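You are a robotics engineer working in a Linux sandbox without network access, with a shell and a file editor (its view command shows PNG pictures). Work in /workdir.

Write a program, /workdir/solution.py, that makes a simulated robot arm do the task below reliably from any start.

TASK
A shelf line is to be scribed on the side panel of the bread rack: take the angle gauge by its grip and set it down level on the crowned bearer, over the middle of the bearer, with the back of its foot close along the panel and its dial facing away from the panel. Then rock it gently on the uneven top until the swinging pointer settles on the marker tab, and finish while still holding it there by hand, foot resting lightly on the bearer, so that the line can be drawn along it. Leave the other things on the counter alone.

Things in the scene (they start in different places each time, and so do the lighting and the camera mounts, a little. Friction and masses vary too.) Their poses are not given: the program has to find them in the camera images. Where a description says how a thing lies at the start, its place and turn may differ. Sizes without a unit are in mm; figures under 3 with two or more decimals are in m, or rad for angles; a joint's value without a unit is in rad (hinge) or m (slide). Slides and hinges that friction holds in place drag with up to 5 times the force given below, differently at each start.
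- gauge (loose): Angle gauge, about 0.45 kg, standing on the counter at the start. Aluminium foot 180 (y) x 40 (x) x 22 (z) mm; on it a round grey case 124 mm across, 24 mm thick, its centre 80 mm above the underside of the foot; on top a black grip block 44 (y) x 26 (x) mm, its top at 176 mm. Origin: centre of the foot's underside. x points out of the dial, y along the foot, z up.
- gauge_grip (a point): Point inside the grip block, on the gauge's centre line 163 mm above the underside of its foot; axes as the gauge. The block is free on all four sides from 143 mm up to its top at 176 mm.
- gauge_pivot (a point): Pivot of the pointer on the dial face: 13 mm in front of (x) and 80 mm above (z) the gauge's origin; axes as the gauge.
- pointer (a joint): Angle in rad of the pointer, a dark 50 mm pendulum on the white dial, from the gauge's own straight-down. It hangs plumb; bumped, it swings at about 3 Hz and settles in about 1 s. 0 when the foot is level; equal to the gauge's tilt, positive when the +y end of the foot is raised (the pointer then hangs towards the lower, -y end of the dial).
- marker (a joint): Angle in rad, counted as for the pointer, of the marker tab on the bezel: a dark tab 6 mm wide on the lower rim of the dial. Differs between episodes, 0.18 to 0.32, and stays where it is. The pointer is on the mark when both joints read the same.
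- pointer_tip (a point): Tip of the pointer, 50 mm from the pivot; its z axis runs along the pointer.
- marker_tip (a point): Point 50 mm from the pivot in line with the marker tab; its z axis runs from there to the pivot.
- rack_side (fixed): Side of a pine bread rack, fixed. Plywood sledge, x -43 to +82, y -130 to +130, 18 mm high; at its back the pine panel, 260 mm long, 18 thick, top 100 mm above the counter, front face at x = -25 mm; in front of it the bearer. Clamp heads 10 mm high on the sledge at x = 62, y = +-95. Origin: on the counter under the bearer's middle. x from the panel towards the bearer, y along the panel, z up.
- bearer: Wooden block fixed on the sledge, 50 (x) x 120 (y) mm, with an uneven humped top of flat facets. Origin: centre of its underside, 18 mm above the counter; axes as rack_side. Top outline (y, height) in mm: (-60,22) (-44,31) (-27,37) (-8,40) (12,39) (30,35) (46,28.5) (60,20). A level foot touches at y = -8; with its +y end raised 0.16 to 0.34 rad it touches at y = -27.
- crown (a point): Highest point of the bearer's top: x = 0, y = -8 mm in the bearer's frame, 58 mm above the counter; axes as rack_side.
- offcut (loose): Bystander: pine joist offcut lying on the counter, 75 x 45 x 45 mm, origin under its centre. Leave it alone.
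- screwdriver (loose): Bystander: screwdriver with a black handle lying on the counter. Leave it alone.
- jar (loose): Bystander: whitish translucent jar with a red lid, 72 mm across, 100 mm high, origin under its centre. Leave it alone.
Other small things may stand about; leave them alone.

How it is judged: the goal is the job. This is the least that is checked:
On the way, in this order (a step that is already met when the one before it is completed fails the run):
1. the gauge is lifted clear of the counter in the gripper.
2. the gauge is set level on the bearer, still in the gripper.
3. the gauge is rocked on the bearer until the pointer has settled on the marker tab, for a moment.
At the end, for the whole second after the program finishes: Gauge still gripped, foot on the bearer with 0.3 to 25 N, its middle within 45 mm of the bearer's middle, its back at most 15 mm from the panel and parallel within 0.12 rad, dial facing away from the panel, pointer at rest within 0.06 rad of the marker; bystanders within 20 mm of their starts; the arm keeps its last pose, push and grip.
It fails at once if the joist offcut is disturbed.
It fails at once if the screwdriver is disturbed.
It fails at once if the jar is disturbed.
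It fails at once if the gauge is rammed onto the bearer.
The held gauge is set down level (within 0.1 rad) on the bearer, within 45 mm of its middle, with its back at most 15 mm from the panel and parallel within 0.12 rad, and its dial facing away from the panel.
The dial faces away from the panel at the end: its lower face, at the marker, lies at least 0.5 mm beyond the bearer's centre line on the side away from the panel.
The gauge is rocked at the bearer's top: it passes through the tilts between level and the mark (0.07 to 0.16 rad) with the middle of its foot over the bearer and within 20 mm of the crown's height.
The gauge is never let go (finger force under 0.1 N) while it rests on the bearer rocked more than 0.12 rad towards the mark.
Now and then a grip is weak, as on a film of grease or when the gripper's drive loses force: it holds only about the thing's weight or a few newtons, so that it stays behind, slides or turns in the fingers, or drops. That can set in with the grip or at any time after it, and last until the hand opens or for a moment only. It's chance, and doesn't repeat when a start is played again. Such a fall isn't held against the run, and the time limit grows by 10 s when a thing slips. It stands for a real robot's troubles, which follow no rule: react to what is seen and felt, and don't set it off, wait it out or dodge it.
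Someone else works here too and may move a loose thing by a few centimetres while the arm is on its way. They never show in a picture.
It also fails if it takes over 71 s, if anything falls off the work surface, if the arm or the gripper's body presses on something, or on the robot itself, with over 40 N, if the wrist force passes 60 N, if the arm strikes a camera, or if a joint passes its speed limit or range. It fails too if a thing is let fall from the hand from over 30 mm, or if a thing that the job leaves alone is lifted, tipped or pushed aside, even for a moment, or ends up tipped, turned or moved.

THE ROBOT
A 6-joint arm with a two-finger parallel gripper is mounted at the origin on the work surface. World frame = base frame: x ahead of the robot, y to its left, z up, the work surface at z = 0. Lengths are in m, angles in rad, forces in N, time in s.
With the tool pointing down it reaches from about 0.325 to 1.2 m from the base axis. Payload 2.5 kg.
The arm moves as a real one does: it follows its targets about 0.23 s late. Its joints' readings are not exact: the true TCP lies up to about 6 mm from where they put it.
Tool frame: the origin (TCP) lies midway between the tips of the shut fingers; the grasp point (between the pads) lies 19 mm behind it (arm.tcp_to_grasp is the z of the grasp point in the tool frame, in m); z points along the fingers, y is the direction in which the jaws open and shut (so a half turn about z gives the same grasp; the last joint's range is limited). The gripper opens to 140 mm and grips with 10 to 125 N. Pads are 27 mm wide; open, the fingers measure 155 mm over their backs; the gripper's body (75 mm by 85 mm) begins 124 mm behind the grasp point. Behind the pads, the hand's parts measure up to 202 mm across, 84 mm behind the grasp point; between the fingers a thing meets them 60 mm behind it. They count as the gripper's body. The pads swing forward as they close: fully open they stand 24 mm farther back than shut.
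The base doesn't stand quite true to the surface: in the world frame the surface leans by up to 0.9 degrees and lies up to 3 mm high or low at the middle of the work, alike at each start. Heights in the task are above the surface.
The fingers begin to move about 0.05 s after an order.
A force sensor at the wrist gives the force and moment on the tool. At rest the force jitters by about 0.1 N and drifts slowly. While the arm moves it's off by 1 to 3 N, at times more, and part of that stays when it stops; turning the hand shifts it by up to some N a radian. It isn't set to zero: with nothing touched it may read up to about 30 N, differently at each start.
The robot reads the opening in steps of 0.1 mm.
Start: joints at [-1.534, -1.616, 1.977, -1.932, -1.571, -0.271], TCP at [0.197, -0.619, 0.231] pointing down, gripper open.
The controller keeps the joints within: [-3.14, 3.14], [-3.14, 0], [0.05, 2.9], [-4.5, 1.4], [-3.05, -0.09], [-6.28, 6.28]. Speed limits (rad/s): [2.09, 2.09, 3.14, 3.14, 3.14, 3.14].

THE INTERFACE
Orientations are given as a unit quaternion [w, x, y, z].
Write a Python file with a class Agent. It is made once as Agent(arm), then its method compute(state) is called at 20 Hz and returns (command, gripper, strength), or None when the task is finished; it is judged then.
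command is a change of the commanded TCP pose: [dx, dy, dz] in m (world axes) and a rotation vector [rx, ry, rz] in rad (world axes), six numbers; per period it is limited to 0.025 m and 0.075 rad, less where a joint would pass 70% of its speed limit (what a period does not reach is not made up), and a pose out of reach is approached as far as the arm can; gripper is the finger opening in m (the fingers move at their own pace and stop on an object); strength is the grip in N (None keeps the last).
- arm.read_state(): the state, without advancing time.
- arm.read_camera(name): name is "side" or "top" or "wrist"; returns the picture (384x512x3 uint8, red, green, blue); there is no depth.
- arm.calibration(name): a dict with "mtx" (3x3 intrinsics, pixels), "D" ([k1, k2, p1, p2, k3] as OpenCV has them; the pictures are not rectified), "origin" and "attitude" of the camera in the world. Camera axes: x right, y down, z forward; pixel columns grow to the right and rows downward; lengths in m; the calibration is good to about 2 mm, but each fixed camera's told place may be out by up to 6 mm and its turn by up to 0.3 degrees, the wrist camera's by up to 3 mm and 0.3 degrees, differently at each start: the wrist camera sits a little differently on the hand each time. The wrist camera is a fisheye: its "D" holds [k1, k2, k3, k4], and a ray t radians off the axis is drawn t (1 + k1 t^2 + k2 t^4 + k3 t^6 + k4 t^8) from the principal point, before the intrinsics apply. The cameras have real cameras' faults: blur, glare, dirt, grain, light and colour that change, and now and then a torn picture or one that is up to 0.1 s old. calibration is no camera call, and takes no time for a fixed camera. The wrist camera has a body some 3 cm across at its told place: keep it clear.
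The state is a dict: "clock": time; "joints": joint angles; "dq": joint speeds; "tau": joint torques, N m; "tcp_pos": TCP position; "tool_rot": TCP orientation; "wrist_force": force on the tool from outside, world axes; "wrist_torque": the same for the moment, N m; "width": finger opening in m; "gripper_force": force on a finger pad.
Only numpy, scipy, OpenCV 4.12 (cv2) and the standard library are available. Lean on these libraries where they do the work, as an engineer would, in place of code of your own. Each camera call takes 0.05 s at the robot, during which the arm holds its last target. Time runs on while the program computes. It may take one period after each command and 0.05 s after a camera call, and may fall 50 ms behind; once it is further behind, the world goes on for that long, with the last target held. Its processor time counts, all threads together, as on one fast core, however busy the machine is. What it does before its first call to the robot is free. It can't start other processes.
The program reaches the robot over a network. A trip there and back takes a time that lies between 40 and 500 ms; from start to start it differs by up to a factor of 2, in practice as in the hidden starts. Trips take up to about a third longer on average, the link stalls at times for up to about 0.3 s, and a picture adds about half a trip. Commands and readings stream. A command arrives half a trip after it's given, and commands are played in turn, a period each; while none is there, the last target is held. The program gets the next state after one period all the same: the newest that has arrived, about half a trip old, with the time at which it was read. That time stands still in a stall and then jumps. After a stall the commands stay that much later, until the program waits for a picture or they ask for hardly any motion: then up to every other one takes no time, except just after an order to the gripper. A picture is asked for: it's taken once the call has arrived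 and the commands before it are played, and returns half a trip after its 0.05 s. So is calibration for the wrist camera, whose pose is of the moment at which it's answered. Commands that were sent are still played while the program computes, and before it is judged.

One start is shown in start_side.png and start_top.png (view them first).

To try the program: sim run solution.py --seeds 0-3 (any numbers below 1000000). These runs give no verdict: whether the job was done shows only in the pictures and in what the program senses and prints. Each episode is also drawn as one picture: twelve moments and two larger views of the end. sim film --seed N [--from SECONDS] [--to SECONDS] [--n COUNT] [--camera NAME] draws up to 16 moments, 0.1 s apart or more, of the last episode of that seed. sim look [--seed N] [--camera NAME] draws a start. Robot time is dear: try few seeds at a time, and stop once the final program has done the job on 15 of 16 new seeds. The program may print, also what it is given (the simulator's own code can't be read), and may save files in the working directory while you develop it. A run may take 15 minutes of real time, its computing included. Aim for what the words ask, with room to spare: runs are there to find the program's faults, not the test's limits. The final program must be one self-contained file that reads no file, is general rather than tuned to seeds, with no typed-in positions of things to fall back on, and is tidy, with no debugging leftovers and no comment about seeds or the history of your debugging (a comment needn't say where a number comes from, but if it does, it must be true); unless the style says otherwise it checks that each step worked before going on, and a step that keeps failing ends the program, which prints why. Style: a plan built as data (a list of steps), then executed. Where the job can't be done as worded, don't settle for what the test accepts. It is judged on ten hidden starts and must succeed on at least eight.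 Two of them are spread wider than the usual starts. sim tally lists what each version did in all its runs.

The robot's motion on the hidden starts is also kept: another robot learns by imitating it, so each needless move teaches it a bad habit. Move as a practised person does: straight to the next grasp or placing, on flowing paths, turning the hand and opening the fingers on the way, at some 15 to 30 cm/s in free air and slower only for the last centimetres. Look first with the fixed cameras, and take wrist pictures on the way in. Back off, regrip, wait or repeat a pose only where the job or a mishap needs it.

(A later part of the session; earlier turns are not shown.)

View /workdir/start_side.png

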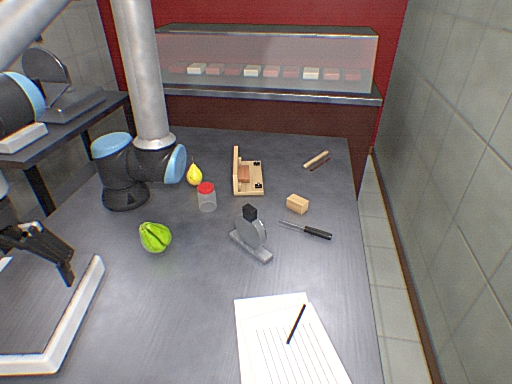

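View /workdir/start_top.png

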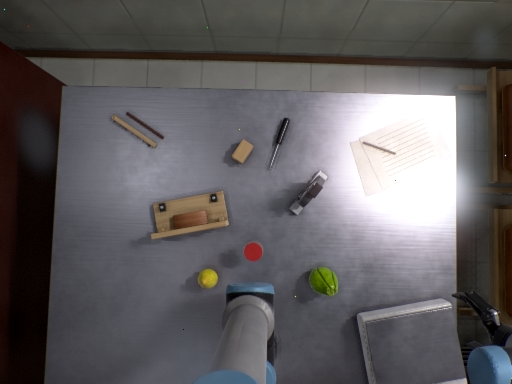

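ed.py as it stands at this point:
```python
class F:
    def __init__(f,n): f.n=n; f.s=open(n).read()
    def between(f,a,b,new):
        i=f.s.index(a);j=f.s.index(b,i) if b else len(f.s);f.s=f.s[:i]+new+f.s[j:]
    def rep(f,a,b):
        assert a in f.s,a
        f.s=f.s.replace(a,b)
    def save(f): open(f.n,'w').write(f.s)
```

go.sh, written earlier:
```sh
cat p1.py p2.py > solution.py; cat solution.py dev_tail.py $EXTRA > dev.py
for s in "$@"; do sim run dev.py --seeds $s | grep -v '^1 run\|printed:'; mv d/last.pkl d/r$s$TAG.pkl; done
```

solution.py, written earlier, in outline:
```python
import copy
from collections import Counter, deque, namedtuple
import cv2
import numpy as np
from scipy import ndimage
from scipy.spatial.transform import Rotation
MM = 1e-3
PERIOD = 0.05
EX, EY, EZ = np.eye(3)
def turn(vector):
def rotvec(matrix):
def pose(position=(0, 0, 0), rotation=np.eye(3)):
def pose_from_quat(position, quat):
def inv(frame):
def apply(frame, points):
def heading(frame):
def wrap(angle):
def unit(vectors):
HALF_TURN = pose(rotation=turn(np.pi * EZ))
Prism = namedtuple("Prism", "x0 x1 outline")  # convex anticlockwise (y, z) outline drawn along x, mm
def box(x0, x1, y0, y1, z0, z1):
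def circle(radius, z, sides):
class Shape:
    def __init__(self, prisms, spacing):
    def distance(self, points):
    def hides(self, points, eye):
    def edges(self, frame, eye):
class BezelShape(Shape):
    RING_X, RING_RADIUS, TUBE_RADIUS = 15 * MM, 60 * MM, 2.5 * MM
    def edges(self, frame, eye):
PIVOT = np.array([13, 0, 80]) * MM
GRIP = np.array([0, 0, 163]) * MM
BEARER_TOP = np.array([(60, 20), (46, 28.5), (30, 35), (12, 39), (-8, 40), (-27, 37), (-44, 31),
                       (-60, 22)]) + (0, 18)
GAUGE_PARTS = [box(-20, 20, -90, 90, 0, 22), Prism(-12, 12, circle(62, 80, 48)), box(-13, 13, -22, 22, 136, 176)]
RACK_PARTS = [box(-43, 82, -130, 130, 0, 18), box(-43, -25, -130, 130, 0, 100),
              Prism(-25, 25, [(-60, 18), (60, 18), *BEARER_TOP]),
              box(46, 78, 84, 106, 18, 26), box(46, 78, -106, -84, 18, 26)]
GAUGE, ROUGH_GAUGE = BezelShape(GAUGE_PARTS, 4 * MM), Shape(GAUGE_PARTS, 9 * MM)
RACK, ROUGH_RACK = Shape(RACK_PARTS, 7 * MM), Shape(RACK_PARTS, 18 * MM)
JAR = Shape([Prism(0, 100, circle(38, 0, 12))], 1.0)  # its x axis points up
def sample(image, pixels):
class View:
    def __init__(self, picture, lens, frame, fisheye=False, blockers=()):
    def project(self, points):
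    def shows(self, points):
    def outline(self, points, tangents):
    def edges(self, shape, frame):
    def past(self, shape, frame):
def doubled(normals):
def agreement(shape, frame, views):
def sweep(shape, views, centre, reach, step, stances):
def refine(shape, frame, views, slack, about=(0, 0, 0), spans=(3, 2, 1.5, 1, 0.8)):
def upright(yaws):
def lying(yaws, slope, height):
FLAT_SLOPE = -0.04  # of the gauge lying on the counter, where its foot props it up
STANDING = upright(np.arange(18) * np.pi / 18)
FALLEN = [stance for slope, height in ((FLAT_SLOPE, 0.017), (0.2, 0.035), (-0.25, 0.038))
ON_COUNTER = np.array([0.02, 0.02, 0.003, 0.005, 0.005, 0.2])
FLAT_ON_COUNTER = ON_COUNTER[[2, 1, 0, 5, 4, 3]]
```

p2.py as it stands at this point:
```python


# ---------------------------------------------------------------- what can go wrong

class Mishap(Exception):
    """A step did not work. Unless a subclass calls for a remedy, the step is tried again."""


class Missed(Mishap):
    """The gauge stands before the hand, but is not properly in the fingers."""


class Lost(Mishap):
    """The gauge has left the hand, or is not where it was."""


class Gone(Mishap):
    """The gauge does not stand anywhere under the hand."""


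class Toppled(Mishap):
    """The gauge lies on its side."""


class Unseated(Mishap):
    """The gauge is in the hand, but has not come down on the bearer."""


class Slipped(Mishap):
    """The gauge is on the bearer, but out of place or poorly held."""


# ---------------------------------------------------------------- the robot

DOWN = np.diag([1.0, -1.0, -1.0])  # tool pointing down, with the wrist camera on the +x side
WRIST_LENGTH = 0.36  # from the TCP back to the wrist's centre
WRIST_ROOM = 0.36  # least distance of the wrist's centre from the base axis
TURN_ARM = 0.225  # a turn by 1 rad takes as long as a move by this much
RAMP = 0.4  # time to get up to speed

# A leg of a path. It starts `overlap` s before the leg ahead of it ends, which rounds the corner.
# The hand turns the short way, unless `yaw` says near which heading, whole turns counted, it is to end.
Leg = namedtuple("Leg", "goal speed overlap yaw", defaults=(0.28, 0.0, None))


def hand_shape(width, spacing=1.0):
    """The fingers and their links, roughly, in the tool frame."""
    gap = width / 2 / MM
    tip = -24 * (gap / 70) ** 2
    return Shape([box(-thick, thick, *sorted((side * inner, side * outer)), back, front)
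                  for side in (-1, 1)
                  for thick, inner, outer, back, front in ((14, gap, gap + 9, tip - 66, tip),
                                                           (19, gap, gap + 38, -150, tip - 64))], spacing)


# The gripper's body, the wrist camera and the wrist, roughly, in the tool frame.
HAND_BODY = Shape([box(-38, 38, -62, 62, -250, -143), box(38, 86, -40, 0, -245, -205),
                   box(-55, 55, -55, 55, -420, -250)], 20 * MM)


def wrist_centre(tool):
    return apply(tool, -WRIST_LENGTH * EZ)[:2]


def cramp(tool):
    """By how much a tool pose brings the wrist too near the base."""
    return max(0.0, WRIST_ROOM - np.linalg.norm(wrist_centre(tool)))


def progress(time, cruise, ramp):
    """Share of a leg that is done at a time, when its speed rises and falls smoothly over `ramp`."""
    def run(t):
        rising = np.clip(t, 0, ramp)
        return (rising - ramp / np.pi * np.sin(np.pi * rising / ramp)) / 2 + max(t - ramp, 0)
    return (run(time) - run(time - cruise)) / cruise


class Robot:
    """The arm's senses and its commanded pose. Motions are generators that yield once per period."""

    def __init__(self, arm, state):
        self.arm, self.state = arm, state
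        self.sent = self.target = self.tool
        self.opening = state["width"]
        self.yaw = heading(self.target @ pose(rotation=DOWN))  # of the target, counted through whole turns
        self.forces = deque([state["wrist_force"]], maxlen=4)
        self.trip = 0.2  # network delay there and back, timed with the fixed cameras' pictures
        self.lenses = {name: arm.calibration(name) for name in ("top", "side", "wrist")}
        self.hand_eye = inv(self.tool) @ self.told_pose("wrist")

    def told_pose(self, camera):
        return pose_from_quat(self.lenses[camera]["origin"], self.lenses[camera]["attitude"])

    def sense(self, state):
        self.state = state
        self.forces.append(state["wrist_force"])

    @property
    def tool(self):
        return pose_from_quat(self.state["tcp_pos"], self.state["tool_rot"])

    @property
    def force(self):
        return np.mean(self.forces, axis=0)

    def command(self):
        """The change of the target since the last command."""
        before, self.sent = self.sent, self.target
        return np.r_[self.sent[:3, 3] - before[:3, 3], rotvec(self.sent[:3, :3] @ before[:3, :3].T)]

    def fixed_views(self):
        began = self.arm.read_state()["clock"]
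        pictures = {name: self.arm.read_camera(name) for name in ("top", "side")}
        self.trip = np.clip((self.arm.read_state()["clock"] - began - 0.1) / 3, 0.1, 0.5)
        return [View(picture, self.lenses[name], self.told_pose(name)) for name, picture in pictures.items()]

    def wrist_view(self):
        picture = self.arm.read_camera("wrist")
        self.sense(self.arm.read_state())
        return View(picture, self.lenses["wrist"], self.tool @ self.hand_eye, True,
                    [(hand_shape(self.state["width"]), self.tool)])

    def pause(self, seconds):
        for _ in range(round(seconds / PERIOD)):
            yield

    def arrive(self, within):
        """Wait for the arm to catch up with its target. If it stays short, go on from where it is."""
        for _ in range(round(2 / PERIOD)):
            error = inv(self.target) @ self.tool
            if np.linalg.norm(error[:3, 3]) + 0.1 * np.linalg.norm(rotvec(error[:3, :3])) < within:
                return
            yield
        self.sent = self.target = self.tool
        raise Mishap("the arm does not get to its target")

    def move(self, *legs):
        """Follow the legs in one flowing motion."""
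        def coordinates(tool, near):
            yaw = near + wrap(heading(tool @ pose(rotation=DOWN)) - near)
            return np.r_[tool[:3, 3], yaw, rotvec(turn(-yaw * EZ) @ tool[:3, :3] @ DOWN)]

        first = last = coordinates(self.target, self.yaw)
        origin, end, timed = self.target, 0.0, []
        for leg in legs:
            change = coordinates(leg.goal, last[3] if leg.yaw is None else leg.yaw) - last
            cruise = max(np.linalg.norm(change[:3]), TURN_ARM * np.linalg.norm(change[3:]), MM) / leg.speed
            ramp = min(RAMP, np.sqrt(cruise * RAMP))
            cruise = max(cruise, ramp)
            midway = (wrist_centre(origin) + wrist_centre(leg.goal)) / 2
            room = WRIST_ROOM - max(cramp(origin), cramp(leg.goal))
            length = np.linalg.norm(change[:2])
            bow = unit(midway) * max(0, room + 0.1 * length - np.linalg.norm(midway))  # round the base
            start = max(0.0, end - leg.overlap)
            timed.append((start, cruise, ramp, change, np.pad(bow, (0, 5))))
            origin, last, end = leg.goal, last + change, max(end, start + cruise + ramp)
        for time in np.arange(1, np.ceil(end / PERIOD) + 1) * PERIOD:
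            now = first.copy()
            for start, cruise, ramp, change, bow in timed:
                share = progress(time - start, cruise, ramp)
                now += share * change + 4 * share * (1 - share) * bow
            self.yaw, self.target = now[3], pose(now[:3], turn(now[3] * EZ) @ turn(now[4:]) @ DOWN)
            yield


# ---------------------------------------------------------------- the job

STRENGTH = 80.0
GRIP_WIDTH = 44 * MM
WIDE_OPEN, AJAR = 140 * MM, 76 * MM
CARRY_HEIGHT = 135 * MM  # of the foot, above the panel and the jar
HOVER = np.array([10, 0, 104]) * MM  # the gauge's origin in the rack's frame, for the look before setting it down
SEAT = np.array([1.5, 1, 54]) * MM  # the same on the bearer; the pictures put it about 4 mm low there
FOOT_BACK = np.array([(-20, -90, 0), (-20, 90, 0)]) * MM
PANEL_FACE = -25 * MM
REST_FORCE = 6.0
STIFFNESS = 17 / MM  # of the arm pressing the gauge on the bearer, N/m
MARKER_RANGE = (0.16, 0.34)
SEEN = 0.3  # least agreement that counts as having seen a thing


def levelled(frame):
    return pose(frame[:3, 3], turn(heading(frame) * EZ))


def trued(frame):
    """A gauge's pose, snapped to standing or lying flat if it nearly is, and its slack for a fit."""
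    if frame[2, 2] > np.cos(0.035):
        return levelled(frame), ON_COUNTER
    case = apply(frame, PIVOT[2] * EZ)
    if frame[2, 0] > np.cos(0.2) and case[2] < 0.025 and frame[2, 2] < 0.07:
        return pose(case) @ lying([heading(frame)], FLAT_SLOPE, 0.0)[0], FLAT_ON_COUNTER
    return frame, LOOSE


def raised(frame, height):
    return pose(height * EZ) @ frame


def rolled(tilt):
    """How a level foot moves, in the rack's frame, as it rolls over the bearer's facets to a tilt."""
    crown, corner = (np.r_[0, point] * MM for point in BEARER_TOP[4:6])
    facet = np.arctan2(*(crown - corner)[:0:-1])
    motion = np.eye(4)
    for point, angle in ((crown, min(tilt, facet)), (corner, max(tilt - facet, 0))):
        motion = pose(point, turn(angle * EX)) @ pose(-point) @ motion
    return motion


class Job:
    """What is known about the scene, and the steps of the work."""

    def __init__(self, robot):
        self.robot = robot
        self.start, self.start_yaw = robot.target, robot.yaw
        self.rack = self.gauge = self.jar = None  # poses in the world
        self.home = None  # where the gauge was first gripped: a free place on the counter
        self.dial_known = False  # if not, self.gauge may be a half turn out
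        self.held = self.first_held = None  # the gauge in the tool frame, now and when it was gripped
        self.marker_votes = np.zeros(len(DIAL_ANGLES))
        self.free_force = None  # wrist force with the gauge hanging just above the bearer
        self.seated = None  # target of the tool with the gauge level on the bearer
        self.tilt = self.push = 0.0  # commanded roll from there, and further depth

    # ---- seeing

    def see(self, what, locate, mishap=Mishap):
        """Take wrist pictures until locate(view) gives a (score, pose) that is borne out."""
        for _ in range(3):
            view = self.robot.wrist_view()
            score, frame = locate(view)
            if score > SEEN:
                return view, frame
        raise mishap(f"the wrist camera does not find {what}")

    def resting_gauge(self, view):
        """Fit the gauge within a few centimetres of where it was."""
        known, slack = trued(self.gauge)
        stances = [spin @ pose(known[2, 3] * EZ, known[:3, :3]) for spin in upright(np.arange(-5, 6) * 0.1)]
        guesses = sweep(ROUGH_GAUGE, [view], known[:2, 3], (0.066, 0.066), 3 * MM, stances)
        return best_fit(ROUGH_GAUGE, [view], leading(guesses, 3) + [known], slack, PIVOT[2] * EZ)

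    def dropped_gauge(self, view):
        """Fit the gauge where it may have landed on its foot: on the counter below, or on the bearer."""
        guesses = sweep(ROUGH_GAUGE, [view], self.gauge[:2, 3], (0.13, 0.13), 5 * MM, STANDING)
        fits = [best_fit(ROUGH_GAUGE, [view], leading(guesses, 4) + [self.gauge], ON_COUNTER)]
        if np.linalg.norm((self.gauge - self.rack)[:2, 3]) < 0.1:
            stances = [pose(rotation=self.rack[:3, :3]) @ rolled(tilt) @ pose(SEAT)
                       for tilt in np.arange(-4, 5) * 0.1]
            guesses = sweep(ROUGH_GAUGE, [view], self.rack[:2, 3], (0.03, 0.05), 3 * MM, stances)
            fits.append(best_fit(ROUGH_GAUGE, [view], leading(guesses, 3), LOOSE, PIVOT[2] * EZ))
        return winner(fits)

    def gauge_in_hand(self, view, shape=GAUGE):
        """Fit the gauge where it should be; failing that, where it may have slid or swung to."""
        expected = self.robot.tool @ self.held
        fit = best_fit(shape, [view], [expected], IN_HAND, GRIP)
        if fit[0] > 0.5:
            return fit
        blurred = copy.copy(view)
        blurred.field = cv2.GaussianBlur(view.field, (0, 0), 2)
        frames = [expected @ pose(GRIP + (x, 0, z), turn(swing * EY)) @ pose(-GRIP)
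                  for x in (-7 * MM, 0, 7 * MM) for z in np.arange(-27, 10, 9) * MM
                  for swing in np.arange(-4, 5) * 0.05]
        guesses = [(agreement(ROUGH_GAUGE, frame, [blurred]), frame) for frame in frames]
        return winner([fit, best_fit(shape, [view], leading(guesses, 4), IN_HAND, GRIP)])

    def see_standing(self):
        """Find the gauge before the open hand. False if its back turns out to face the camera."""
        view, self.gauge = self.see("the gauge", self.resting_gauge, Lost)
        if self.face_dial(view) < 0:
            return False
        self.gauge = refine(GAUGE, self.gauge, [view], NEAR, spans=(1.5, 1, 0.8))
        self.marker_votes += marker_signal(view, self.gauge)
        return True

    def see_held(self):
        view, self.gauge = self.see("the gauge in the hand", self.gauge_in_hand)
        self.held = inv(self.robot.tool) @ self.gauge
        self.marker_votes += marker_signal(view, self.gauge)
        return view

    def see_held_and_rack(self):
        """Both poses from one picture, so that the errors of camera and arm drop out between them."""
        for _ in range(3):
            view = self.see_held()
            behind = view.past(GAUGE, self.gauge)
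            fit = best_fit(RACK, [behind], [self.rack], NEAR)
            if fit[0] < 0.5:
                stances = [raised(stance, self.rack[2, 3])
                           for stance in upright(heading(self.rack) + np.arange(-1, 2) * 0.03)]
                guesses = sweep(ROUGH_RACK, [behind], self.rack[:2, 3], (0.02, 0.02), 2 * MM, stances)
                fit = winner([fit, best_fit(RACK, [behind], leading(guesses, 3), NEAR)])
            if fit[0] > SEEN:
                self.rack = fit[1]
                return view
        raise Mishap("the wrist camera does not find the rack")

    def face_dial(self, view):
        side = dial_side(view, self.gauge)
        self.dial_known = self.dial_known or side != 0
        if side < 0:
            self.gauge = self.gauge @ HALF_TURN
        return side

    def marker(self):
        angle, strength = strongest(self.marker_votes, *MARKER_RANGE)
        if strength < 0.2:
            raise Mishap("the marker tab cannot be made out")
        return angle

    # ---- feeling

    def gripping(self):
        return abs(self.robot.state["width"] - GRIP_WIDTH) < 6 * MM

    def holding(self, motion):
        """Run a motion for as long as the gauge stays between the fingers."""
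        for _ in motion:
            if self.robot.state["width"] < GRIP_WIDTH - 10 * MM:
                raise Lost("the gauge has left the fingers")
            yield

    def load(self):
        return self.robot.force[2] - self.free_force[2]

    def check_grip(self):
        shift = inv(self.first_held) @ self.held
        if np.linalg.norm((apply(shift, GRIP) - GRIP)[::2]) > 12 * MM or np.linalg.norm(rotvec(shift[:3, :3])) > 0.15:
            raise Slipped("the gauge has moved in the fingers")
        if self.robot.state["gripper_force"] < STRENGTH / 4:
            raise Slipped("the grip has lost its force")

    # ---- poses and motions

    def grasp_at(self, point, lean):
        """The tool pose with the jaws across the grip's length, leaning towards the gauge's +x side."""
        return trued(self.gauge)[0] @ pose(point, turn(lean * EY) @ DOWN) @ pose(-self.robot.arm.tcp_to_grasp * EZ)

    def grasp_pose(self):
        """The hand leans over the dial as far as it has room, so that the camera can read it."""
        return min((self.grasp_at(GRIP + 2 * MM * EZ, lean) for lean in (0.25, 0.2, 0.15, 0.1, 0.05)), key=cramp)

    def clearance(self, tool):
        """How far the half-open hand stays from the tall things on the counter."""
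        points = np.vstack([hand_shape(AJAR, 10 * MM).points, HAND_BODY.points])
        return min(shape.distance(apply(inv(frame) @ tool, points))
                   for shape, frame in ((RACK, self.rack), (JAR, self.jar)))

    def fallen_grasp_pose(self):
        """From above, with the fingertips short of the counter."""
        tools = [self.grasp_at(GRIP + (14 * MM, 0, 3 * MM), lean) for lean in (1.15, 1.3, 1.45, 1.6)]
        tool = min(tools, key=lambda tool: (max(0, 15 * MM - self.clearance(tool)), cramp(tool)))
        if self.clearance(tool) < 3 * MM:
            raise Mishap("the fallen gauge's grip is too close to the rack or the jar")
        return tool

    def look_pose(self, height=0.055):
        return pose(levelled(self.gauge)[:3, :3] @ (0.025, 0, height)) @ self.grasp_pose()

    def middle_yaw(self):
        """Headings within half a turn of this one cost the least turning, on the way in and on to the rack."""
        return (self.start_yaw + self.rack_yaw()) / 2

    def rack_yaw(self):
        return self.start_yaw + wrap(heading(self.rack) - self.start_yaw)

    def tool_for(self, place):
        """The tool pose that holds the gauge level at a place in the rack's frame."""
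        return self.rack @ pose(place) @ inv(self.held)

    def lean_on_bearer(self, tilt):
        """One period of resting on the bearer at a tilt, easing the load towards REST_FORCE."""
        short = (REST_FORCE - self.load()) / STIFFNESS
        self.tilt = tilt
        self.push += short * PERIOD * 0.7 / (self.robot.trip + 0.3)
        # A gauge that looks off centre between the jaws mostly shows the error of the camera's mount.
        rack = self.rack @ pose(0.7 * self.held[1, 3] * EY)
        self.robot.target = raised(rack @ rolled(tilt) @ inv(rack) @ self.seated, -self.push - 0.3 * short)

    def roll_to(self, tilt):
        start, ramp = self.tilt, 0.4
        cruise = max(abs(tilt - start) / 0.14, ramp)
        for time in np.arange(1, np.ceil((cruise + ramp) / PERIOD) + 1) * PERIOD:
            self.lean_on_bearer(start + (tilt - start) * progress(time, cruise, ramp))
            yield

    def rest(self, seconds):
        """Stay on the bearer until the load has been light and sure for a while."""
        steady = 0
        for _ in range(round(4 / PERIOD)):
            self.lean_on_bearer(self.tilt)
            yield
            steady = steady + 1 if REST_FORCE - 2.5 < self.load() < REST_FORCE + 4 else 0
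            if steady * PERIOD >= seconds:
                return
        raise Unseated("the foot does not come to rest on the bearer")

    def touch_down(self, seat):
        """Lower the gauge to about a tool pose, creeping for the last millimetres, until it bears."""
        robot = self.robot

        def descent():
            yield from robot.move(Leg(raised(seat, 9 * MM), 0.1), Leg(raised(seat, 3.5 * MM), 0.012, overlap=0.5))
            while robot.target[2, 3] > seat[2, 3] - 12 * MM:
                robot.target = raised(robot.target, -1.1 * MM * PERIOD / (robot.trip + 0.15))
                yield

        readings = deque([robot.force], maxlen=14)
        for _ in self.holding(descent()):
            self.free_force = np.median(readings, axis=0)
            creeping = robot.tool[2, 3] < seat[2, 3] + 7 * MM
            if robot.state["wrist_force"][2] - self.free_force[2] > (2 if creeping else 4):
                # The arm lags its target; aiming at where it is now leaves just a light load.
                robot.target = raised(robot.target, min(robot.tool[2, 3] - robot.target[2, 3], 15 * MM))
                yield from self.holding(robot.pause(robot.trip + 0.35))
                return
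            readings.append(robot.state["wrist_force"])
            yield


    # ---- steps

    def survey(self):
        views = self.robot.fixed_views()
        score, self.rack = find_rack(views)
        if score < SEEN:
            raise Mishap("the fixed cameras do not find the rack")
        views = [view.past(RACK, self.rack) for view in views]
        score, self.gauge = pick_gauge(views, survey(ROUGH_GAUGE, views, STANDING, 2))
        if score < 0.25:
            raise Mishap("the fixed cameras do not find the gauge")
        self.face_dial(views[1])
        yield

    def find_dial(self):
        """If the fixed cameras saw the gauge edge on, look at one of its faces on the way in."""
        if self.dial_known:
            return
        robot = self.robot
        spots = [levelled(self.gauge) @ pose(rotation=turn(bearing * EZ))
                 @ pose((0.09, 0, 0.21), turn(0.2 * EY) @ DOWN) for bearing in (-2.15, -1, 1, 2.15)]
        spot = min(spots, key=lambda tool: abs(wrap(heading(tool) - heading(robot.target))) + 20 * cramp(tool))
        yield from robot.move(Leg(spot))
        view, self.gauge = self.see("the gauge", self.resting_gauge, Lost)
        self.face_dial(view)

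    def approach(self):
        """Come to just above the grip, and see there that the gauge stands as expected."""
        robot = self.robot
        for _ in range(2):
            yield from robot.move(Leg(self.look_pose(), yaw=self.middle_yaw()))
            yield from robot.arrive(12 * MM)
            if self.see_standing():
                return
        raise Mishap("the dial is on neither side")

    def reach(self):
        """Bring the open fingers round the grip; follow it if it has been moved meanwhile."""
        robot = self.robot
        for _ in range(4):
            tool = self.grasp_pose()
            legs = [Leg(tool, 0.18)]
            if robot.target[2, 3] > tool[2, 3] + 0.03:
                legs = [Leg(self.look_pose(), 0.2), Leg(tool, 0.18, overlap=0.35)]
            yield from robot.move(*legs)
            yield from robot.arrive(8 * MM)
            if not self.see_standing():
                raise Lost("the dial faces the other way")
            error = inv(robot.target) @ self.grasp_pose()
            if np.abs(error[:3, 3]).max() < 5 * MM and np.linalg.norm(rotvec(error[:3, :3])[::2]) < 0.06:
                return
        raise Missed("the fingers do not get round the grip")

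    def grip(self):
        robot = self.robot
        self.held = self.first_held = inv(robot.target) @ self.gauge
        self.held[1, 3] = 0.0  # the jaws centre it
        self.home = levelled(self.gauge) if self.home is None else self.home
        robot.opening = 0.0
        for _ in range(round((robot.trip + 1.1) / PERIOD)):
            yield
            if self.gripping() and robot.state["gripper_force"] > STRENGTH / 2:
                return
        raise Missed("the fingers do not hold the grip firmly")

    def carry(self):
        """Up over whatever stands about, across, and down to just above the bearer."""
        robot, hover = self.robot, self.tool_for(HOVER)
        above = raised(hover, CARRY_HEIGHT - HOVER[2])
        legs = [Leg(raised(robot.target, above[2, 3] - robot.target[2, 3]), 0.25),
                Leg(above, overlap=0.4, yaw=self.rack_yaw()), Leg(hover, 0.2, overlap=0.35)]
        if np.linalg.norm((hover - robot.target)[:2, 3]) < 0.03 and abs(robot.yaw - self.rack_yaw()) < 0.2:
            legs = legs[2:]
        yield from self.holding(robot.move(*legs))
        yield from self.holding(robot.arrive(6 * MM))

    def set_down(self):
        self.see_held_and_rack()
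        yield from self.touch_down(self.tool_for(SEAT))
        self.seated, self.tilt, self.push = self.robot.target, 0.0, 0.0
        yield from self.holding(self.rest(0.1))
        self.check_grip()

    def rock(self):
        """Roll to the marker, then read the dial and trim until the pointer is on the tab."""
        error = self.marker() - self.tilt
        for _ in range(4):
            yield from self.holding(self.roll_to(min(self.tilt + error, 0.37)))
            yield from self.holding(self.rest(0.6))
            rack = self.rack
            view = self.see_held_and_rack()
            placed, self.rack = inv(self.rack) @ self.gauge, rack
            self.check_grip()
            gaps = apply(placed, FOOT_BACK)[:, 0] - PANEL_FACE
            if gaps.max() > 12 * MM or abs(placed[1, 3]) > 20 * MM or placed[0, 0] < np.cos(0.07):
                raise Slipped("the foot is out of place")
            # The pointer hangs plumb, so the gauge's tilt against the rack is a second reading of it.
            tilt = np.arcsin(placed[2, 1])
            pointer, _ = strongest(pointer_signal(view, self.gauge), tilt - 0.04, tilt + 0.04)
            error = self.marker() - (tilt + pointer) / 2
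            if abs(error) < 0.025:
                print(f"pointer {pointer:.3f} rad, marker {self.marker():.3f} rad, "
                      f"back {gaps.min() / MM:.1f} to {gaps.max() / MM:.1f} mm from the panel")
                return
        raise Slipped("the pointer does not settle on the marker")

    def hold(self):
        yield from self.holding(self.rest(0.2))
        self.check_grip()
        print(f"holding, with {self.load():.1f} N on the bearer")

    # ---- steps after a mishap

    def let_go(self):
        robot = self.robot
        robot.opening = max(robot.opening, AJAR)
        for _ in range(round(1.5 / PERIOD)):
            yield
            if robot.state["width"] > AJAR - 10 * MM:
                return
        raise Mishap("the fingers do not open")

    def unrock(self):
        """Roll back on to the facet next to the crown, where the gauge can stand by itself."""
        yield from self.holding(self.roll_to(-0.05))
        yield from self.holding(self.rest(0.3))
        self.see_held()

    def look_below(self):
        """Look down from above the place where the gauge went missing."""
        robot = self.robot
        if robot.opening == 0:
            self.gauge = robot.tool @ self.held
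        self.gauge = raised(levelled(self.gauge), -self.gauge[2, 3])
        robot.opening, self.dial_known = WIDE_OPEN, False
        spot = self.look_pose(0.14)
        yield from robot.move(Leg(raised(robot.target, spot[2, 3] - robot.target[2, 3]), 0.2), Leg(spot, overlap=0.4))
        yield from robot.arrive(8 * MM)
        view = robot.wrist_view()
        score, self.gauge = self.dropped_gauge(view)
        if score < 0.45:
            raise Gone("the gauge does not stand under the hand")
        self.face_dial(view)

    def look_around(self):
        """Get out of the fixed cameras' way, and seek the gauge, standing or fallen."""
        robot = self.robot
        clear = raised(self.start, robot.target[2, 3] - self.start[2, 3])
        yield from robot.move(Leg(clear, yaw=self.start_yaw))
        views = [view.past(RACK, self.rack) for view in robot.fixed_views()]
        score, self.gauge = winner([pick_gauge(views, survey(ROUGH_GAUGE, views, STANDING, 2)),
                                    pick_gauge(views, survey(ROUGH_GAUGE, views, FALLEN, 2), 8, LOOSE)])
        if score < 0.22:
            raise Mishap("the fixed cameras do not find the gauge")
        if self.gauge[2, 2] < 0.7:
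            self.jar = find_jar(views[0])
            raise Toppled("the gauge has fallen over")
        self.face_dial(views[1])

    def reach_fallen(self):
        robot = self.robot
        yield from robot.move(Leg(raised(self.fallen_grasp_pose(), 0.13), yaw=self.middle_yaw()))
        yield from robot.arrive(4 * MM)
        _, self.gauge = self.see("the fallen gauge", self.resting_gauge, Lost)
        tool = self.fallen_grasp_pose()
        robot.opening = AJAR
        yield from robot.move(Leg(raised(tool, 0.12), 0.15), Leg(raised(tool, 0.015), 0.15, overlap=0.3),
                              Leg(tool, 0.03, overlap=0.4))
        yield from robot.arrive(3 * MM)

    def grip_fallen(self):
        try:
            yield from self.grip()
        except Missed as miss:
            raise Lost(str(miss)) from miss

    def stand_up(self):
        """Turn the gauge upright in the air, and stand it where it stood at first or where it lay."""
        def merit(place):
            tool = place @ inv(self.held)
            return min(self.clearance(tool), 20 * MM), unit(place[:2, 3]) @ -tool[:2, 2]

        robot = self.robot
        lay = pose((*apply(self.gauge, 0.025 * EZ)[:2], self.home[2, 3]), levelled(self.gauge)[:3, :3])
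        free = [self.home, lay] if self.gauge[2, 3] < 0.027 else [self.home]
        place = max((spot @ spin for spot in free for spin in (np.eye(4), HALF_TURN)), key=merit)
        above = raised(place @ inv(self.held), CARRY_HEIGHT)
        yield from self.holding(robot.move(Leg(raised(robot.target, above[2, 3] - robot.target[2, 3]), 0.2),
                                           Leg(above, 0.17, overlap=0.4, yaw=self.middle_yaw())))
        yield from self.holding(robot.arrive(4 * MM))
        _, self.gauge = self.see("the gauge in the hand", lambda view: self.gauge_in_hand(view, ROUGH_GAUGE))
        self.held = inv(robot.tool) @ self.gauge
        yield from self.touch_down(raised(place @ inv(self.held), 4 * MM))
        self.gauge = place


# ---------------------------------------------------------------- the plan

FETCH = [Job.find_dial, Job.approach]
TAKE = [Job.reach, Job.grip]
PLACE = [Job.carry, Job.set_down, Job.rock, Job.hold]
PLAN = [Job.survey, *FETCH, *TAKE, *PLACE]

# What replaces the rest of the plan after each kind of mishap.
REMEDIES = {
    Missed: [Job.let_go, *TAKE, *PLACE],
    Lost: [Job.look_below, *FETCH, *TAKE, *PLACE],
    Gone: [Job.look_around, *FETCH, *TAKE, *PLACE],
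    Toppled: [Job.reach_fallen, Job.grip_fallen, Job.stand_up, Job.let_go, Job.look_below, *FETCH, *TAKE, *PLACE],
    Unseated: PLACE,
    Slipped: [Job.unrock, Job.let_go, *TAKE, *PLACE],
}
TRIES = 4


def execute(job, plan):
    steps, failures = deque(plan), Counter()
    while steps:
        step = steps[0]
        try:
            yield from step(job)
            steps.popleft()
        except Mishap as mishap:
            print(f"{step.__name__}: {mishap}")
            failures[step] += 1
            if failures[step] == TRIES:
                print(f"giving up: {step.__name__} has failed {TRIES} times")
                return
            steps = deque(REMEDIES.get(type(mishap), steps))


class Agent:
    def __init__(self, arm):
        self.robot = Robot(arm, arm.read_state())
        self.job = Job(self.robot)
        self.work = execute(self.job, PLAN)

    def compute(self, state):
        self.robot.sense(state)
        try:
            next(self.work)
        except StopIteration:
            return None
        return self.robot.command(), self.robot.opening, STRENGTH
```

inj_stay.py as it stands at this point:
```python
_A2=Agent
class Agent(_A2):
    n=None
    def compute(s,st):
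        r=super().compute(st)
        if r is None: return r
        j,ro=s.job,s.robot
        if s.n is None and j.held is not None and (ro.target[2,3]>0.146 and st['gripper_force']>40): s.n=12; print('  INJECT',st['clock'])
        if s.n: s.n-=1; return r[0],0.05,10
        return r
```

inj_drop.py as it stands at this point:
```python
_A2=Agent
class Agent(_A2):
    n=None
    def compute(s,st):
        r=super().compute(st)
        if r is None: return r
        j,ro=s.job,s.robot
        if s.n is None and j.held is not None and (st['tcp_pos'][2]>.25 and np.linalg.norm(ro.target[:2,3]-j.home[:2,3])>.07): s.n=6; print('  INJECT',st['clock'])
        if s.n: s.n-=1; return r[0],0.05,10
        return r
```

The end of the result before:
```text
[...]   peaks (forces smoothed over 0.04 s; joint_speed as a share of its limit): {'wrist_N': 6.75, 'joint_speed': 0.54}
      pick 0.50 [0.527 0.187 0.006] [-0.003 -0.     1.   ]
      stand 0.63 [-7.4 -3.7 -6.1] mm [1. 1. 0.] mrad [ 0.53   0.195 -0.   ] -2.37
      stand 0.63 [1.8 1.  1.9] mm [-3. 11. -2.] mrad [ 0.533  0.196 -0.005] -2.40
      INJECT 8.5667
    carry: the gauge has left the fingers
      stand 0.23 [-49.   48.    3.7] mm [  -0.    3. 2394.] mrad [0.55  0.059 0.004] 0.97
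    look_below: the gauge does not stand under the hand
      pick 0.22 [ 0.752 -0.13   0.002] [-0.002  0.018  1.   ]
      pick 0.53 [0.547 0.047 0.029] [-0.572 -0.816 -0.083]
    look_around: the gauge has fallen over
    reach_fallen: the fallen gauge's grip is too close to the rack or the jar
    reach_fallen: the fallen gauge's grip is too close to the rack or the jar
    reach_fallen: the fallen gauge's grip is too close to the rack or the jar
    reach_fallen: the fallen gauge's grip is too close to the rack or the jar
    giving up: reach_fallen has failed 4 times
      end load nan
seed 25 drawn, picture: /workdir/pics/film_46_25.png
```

```bash
cd /workdir; cat > t6.py <<'E'
import pickle,types
from solution import *
np.set_printoptions(precision=3,suppress=True)
for st,T,f,t in pickle.load(open('d/r22c.pkl','rb'))['states']:
    if 6.3<st['clock']<7.9: print('%.2f z%.1f w%.1f g%.1f'%(st['clock'],st['tcp_pos'][2]*1e3,st['width']*1e3,st['gripper_force']),st['wrist_force'].round(1))
O=[]
for s in('21c','25c'):
    D=pickle.load(open('d/r%s.pkl'%s,'rb'));d=D['fixed'][1]
    V=[View(d[n][0],d[n][1],pose_from_quat(d[n][1]['origin'],d[n][1]['attitude'])) for n in('top','side')]
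    j=Job(types.SimpleNamespace(target=None,yaw=0,arm=types.SimpleNamespace(tcp_to_grasp=-.0188)))
    j.rack=find_rack(V)[1];W=[v.past(RACK,j.rack) for v in V];j.gauge=pick_gauge(W,survey(ROUGH_GAUGE,W,FALLEN,2),8,LOOSE)[1];j.jar=find_jar(V[0])
    print(apply(inv(j.gauge),j.jar[:3,3]),[round(j.clearance(j.grasp_at(GRIP+(.014,0,.003),l))*1e3) for l in(1.15,1.3,1.45,1.6,1.8,2.0,2.2)])
    O.append(np.hstack([cv2.resize(d[n][0][110:310,150:370],None,fx=3,fy=3,interpolation=cv2.INTER_CUBIC) for n in d]))
cv2.imwrite('v.png',np.vstack(O)[...,::-1])
E
python3 t6.py
```

View /workdir/v.png

```text
6.47 z139.2 w140.0 g0.0 [ -5.8 -17.  -29.4]
6.49 z139.2 w140.0 g0.0 [ -5.8 -17.1 -29.4]
6.51 z139.2 w140.0 g0.0 [ -5.8 -17.1 -29.4]
6.56 z139.2 w140.0 g0.0 [ -5.8 -17.1 -29.4]
6.67 z139.2 w140.0 g0.0 [ -5.8 -17.2 -29.4]
6.71 z139.2 w132.1 g0.0 [ -5.9 -17.3 -29.8]
6.76 z139.2 w119.7 g0.0 [ -5.9 -17.3 -29.7]
6.81 z139.2 w107.3 g0.0 [ -5.9 -17.3 -29.6]
6.86 z139.2 w94.8 g0.0 [ -5.8 -17.3 -29.6]
6.90 z139.2 w84.3 g0.0 [ -5.8 -17.2 -29.6]
6.96 z139.2 w69.8 g0.0 [ -5.8 -17.2 -29.6]
7.02 z139.2 w55.1 g0.0 [ -5.8 -17.1 -29.5]
7.07 z139.2 w43.1 g29.0 [ -1.5 -25.9  -7.5]
7.09 z139.6 w41.7 g80.7 [ -5.1 -17.5 -30.6]
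7.14 z139.6 w41.7 g81.4 [ -5.3 -17.2 -25.3]
7.22 z139.6 w41.7 g81.4 [ -5.2 -17.2 -25.5]
7.23 z139.6 w41.7 g81.4 [ -5.1 -17.2 -25.5]
7.25 z139.6 w41.7 g81.4 [ -5.2 -17.2 -25.4]
7.25 z139.6 w41.7 g81.4 [ -5.2 -17.2 -25.4]
7.38 z139.4 w43.4 g21.3 [ -5.4 -17.6 -28.2]
7.43 z139.4 w43.4 g19.0 [ -5.4 -17.5 -28.6]
7.51 z139.4 w43.4 g18.7 [ -5.5 -17.6 -28.9]
7.57 z139.4 w43.4 g18.6 [ -5.6 -17.6 -29.5]
7.60 z139.5 w43.4 g18.5 [ -5.7 -17.6 -30. ]
7.65 z139.7 w43.4 g18.1 [ -6.  -17.4 -31.2]
7.71 z140.7 w43.4 g17.6 [ -6.  -17.2 -31.7]
7.76 z142.7 w43.4 g16.7 [ -5.8 -16.9 -31.9]
7.80 z145.5 w43.4 g15.7 [ -5.6 -17.3 -31.7]
7.84 z149.3 w43.4 g14.3 [ -5.9 -16.7 -31.5]
[-0.006 -0.028  0.208] [-27, -25, -20, -14, -10, -10, -10]
[-0.014  0.07   0.155] [-15, -15, -15, -15, -20, -21, -21]
```

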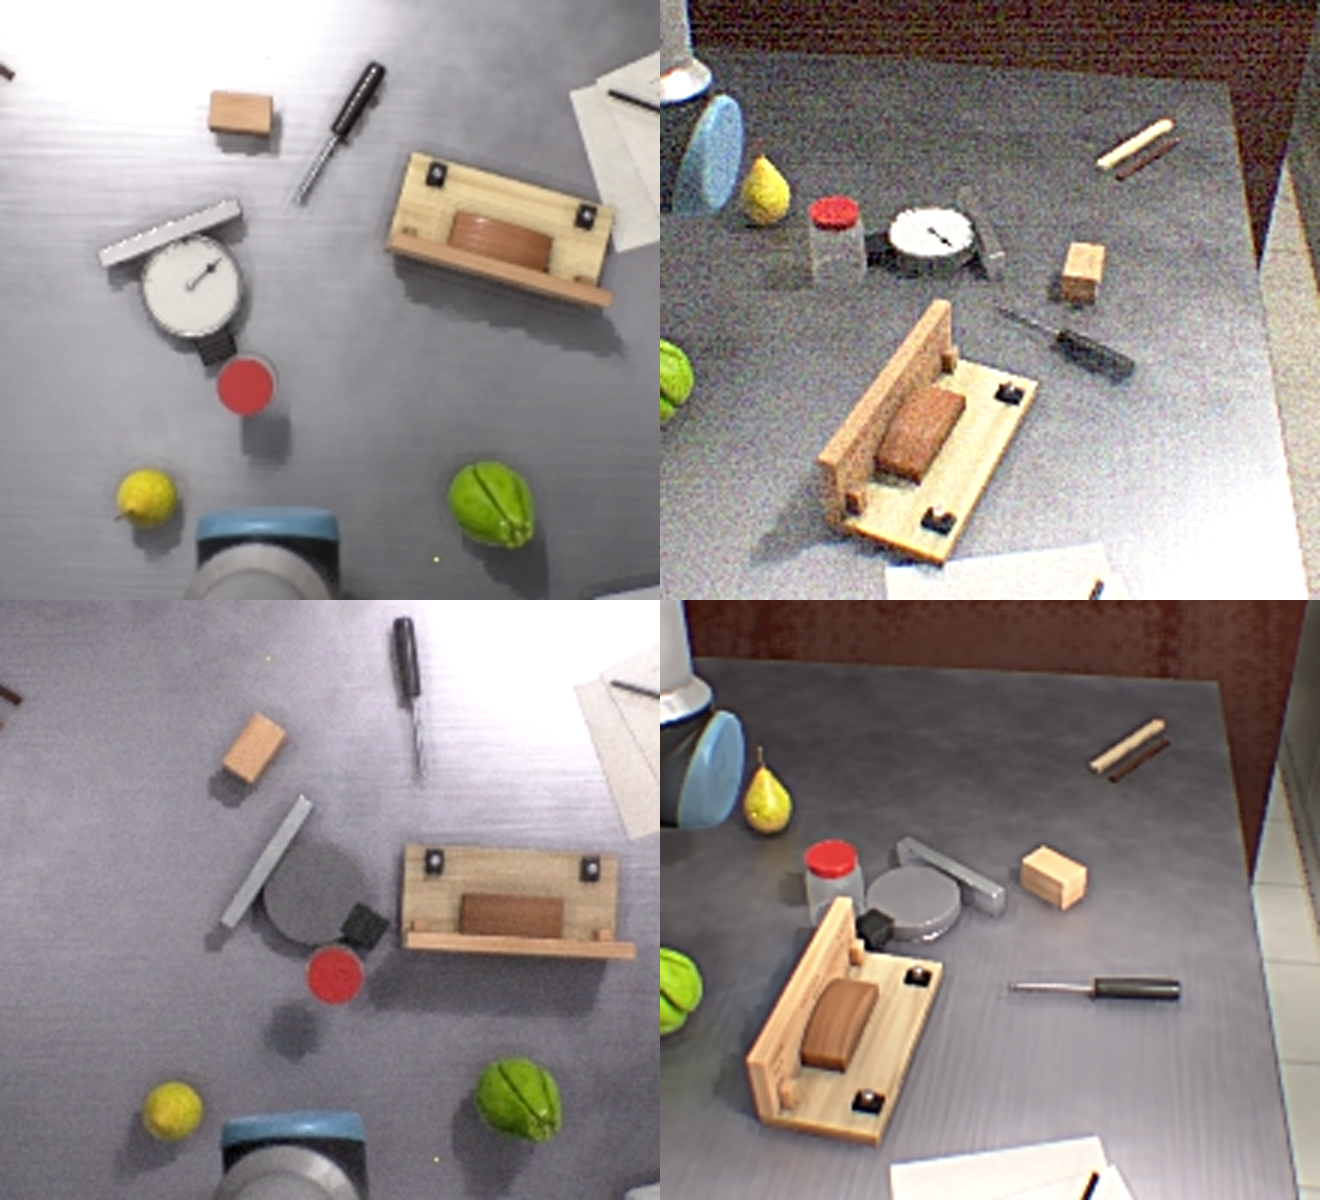

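```bash
cd /workdir; python3 - <<'E'
from ed import F
f=F('p2.py')
f.rep('''class Lost(''','''class Weak(Mishap):
    """The grip has lost its force while the gauge is still over the place it was taken from."""


class Lost(''')
f.between("    def gripping","    def holding",'''    def firm(self):
        state = self.robot.state
        return abs(state["width"] - GRIP_WIDTH) < 6 * MM and state["gripper_force"] > STRENGTH / 2

''')
f.rep('if self.gripping() and robot.state["gripper_force"] > STRENGTH / 2:','if self.firm():')
f.rep('if self.robot.state["gripper_force"] < STRENGTH / 4:','if not self.firm():')
f.rep('''        yield from self.holding(robot.move(*legs))
''','''        taken, yaw = robot.target, robot.yaw
        for _ in self.holding(robot.move(*legs)):
            away = np.linalg.norm((robot.target - taken)[:2, 3]) + 0.1 * abs(robot.yaw - yaw)
            if away < 0.02 and not self.firm():
                raise Weak("the grip has lost its force")
            yield
''')
f.rep('''    def unrock''','''    def put_back(self):
        """See how far the gauge has come along, and lower it to where it was taken from."""
        place = self.gauge
        yield from self.holding(self.robot.arrive(4 * MM))
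        self.see_held()
        if self.gauge[2, 3] > place[2, 3] + 5 * MM:
            yield from self.touch_down(place @ inv(self.held))
        self.gauge = place

    def unrock''')
f.rep("    Lost: [","    Weak: [Job.put_back, Job.let_go, *TAKE, *PLACE],\n    Lost: [")
f.rep('''            yield from robot.move(Leg(raised(seat, 9 * MM), 0.1), Leg(raised(seat, 3.5 * MM), 0.012, overlap=0.5))
''','''            near = np.clip(robot.target[2, 3] - seat[2, 3], 3.5 * MM, 9 * MM)
            yield from robot.move(Leg(raised(seat, near), 0.1), Leg(raised(seat, 3.5 * MM), 0.012, overlap=0.5))
''')
# a gauge that drops during a picture must count as lost
f.between("    def holding","    def load",'''    def check_held(self):
        if self.robot.state["width"] < GRIP_WIDTH - 6 * MM:
            raise Lost("the gauge has left the fingers")

    def holding(self, motion):
        """Run a motion for as long as the gauge stays between the fingers."""
        for _ in motion:
            self.check_held()
            yield

''')
f.rep('''        expected = self.robot.tool @ self.held
''','''        self.check_held()
        expected = self.robot.tool @ self.held
''')
f.save()
E
sed 's/>\.07/>.025/' inj_drop.py > inj_drop2.py
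sed "s/ro.target\[2,3\]>0.146/ro.target[2,3]>0.17/; s/r\[0\],0.05,10/r[0],r[1],25/" inj_stay.py > inj_weak.py
EXTRA=inj_drop2.py TAG=d bash go.sh 21 11;  EXTRA=inj_weak.py TAG=e bash go.sh 13
```

```text
seed 21: ran (16.82 s, 0.99 s of it while the program computed)
  peaks (forces smoothed over 0.04 s; joint_speed as a share of its limit): {'wrist_N': 9.75, 'joint_speed': 0.32}
      pick 0.37 [ 0.558  0.296 -0.001] [0.003 0.002 1.   ]
      stand 0.64 [-4.   0.7 -4.7] mm [ -3. -10.  46.] mrad [ 0.554  0.295 -0.006] 0.42
      stand 0.61 [-1.  -1.3  0.8] mm [ 0.  4. -3.] mrad [ 0.554  0.293 -0.007] 0.42
      INJECT 8.4
    carry: the gauge has left the fingers
      stand 0.23 [-17.8  11.1  -1.4] mm [-2.  3. 96.] mrad [ 0.54   0.175 -0.001] 0.36
    look_below: the gauge does not stand under the hand
      pick 0.17 [ 0.722 -0.062 -0.013] [-0.008 -0.015  1.   ]
      pick 0.50 [0.569 0.166 0.013] [-0.933 -0.356 -0.061]
    look_around: the gauge has fallen over
    reach_fallen: the fallen gauge's grip is too close to the rack or the jar
    reach_fallen: the fallen gauge's grip is too close to the rack or the jar
    reach_fallen: the fallen gauge's grip is too close to the rack or the jar
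    reach_fallen: the fallen gauge's grip is too close to the rack or the jar
    giving up: reach_fallen has failed 4 times
      end load nan
seed 21 drawn, picture: /workdir/pics/film_47_21.png
seed 11: ran (45.41 s, 0.93 s of it while the program computed)
  peaks (forces smoothed over 0.04 s; joint_speed as a share of its limit): {'wrist_N': 20.78, 'joint_speed': 0.51}
      pick 0.46 [ 0.427 -0.276 -0.006] [-0.007  0.001  1.   ]
      stand 0.64 [-14.8  -2.2  -1.7] mm [ -8.  -4. -29.] mrad [ 0.442 -0.278 -0.008] 2.85
      stand 0.59 [ 0.5  2.1 -0.3] mm [ 6. -1.  4.] mrad [ 0.441 -0.279 -0.008] 2.86
      INJECT 7.075
    carry: the gauge has left the fingers
      stand 0.32 [36.5 32.4 -1.6] mm [   9.    0. 2844.] mrad [ 0.45  -0.207 -0.002] 0.14
    look_below: the gauge does not stand under the hand
      pick 0.25 [ 0.441 -0.214 -0.006] [ 0.007 -0.001  1.   ]
      pick 0.34 [ 0.433 -0.217  0.024] [-0.944 -0.148  0.294]
    look_around: the gauge has fallen over
      stand 0.61 [-8.3 -4.1 -2.2] mm [-11. 132.   6.] mrad [ 0.433 -0.221  0.015] 0.15
      held 0.67 [ 0.4 -0.9  0. ] mm [ 7. 13.  0.] mrad mk 0.315 0.33 F 79
      touch at 4.7 mm, t 24.5
      stand 0.62 [ 2.  -0.2 -0.5] mm [   18.    -4. -3139.] mrad [ 0.443 -0.279 -0.   ] 2.87
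      stand 0.62 [-7.8 -6.1 -6.7] mm [-11.  -9. -21.] mrad [ 0.452 -0.275 -0.007] 2.85
      stand 0.60 [0.2 1.2 0.1] mm [ 5. -2.  9.] mrad [ 0.453 -0.276 -0.008] 2.86
      held 0.63 [ 0.1 -4.6  1. ] mm [ 3. -2. -8.] mrad mk 0.215 0.50 F 80
      rack 0.76 [564.756 267.942  -2.149] [-0.006  0.001 -0.155]
      touch at 0.2 mm, t 40.6
      held 0.63 [ 0.   0.  -0.2] mm [ 1. -1.  1.] mrad mk 0.225 0.80 F 81
      rack 0.76 [565.469 267.815  -1.621] [-0.005  0.005 -0.156]
    pointer 0.220 rad, marker 0.225 rad, back 5.5 to 5.9 mm from the panel
    holding, with 6.1 N on the bearer
      end load 6.1
seed 11 drawn, picture: /workdir/pics/film_48_11.png
seed 13: ran (19.26 s, 0.23 s of it while the program computed)
  peaks (forces smoothed over 0.04 s; joint_speed as a share of its limit): {'wrist_N': 17.3, 'joint_speed': 0.65}; upsets: ['gauge was moved 32 mm at 3.0 s']
      pick 0.39 [ 0.471 -0.136 -0.   ] [-0.004  0.001  1.   ]
      stand 0.59 [-4.5 22.7 -4.2] mm [-7. -3. 12.] mrad [ 0.461 -0.157 -0.004] 2.48
      stand 0.54 [-1.5  1.5  0.5] mm [  2.   4. -12.] mrad [ 0.462 -0.16  -0.006] 2.47
      INJECT 6.3583
      held 0.60 [ 0.8 -5.2  1.1] mm [ 5. -5. 10.] mrad mk 0.210 1.11 F 80
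      rack 0.76 [415.252 160.955  -0.755] [ 0.006 -0.008 -0.144]
      touch at -0.3 mm, t 14.2
      held 0.62 [-0.   0.   0.2] mm [-0.  2. -2.] mrad mk 0.215 1.83 F 81
      rack 0.79 [416.015 160.529  -1.199] [ 0.007 -0.012 -0.146]
    pointer 0.215 rad, marker 0.210 rad, back 5.9 to 6.1 mm from the panel
    holding, with 6.3 N on the bearer
      end load 6.2
seed 13 drawn, picture: /workdir/pics/film_49_13.png
```

```bash
cd /workdir; python3 - <<'E'
import pickle,numpy as np
for s in '13e 27b 0 25 11d'.split():
    L=pickle.load(open('d/r%s.pkl'%s,'rb'))['states'];q=np.abs([l[0]['dq'] for l in L])/[2.09,2.09,3.14,3.14,3.14,3.14]
    i=q.max(1).argmax();print(s,q.max(0).round(2),L[i][0]['clock'],'elbow',max(l[0]['joints'][2] for l in L).round(2))
E
cat > inj_weak.py <<'E'
_A2=Agent
class Agent(_A2):
    n=None
    def compute(s,st):
        if s.n is None and s.job.held is not None and s.robot.target[2,3]>.19: s.n=20; print('  INJECT',st['clock'])
        if s.n: s.n-=1; st=dict(st,gripper_force=19.)
        return super().compute(st)
E
sed "s/(st\['tcp_pos'\]\[2\]>.25 and .*>.07)/(j.free_force is not None and ro.target[2,3]<.225)/" inj_drop.py > inj_drop3.py; grep INJECT inj_drop3.py
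EXTRA=inj_weak.py TAG=e bash go.sh 28; EXTRA=inj_drop3.py TAG=f bash go.sh 29
```

```text
13e [0.41 0.17 0.11 0.16 0.11 0.65] 3.325 elbow 2.5
27b [0.38 0.16 0.11 0.17 0.07 0.59] 3.5 elbow 2.53
0 [0.3  0.16 0.1  0.16 0.12 0.59] 11.5667 elbow 2.25
25 [0.32 0.13 0.1  0.17 0.11 0.54] 9.125 elbow 2.37
11d [0.29 0.33 0.17 0.33 0.15 0.51] 3.1583 elbow 2.57
        if s.n is None and j.held is not None and (j.free_force is not None and ro.target[2,3]<.225): s.n=6; print('  INJECT',st['clock'])
seed 28: ran (28.11 s, 0.32 s of it while the program computed)
  peaks (forces smoothed over 0.04 s; joint_speed as a share of its limit): {'wrist_N': 8.97, 'joint_speed': 0.59}
      pick 0.39 [ 0.422  0.277 -0.004] [-0.016 -0.005  1.   ]
      stand 0.39 [ 5.7  7.8 -3.2] mm [-2. 17. 25.] mrad [ 0.426  0.286 -0.007] 0.30
      stand 0.59 [ 5.6  7.7 -0.6] mm [  0.  11. -15.] mrad [ 0.423  0.277 -0.008] -2.85
      stand 0.60 [-0.5  0.4  0.3] mm [-2.  0. 10.] mrad [ 0.424  0.277 -0.008] -2.85
      INJECT 10.1667
    carry: the grip has lost its force
      held 0.53 [ 0.5 -0.1  0.5] mm [ 0. -1. -1.] mrad mk 0.260 0.01 F 80
      touch at 1.0 mm, t 14.1
      stand 0.55 [0.4 0.1 1.1] mm [0. 3. 6.] mrad [ 0.424  0.277 -0.008] -2.84
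      held 0.61 [-0.2  0.1 -3.5] mm [ -1. -12.  -5.] mrad mk 0.265 0.10 F 80
      rack 0.66 [ 590.8   -210.947   -1.251] [-0.002 -0.009 -0.008]
      touch at -2.3 mm, t 23.1
      held 0.61 [ 0.7 -0.3  1.8] mm [-1.  3. -2.] mrad mk 0.260 0.14 F 80
      rack 0.69 [ 590.943 -210.631    0.082] [-0.001 -0.008 -0.012]
    pointer 0.265 rad, marker 0.260 rad, back 7.0 to 7.3 mm from the panel
    holding, with 5.5 N on the bearer
      end load 5.5
seed 28 drawn, picture: /workdir/pics/film_50_28.png
seed 29: ran (37.47 s, 0.32 s of it while the program computed)
  peaks (forces smoothed over 0.04 s; joint_speed as a share of its limit): {'wrist_N': 32.19, 'joint_speed': 0.3}
      pick 0.48 [0.627 0.176 0.001] [-0.005 -0.002  1.   ]
      stand 0.48 [-3.2  6.3 -5.9] mm [-1.  9.  1.] mrad [ 0.621  0.18  -0.005] 0.59
      stand 0.47 [-0.2 -1.1 -0.3] mm [-0. -7.  4.] mrad [ 0.622  0.179 -0.005] 0.60
      held 0.54 [-0.9 -1.8 -0.3] mm [8. 4. 2.] mrad mk 0.300 1.05 F 79
      rack 0.62 [ 441.521 -241.282    1.164] [ 0.005  0.005 -0.137]
      INJECT 12.3167
      touch at 17.8 mm, t 13.3
    set_down: the foot does not come to rest on the bearer
      held 0.56 [  1.2   0.6 -16.1] mm [ -2. -22.   6.] mrad mk 0.300 0.78 F 79
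      rack 0.63 [ 441.685 -240.937    2.099] [ 0.009  0.005 -0.138]
      touch at -2.1 mm, t 22.7
    set_down: the gauge has moved in the fingers
      held 0.57 [-0.4  0.2  0.3] mm [ 2.  8. -1.] mrad mk 0.305 0.94 F 80
      stand 0.54 [1.  0.5 0.5] mm [ -8. -21.  -7.] mrad [ 0.444 -0.24   0.054] -0.15
      held 0.58 [-0.2 -0.2  0. ] mm [15. -0.  6.] mrad mk 0.305 0.65 F 79
      rack 0.62 [ 441.496 -240.867    1.988] [ 0.009  0.007 -0.139]
      touch at -1.4 mm, t 31.9
      held 0.53 [0.1 0.2 0.5] mm [ 8.  1. -1.] mrad mk 0.305 0.71 F 80
      rack 0.60 [ 442.08  -242.042    1.781] [ 0.01   0.004 -0.14 ]
    pointer 0.315 rad, marker 0.305 rad, back 6.2 to 6.3 mm from the panel
    holding, with 6.4 N on the bearer
      end load 6.4
seed 29 drawn, picture: /workdir/pics/film_51_29.png
```

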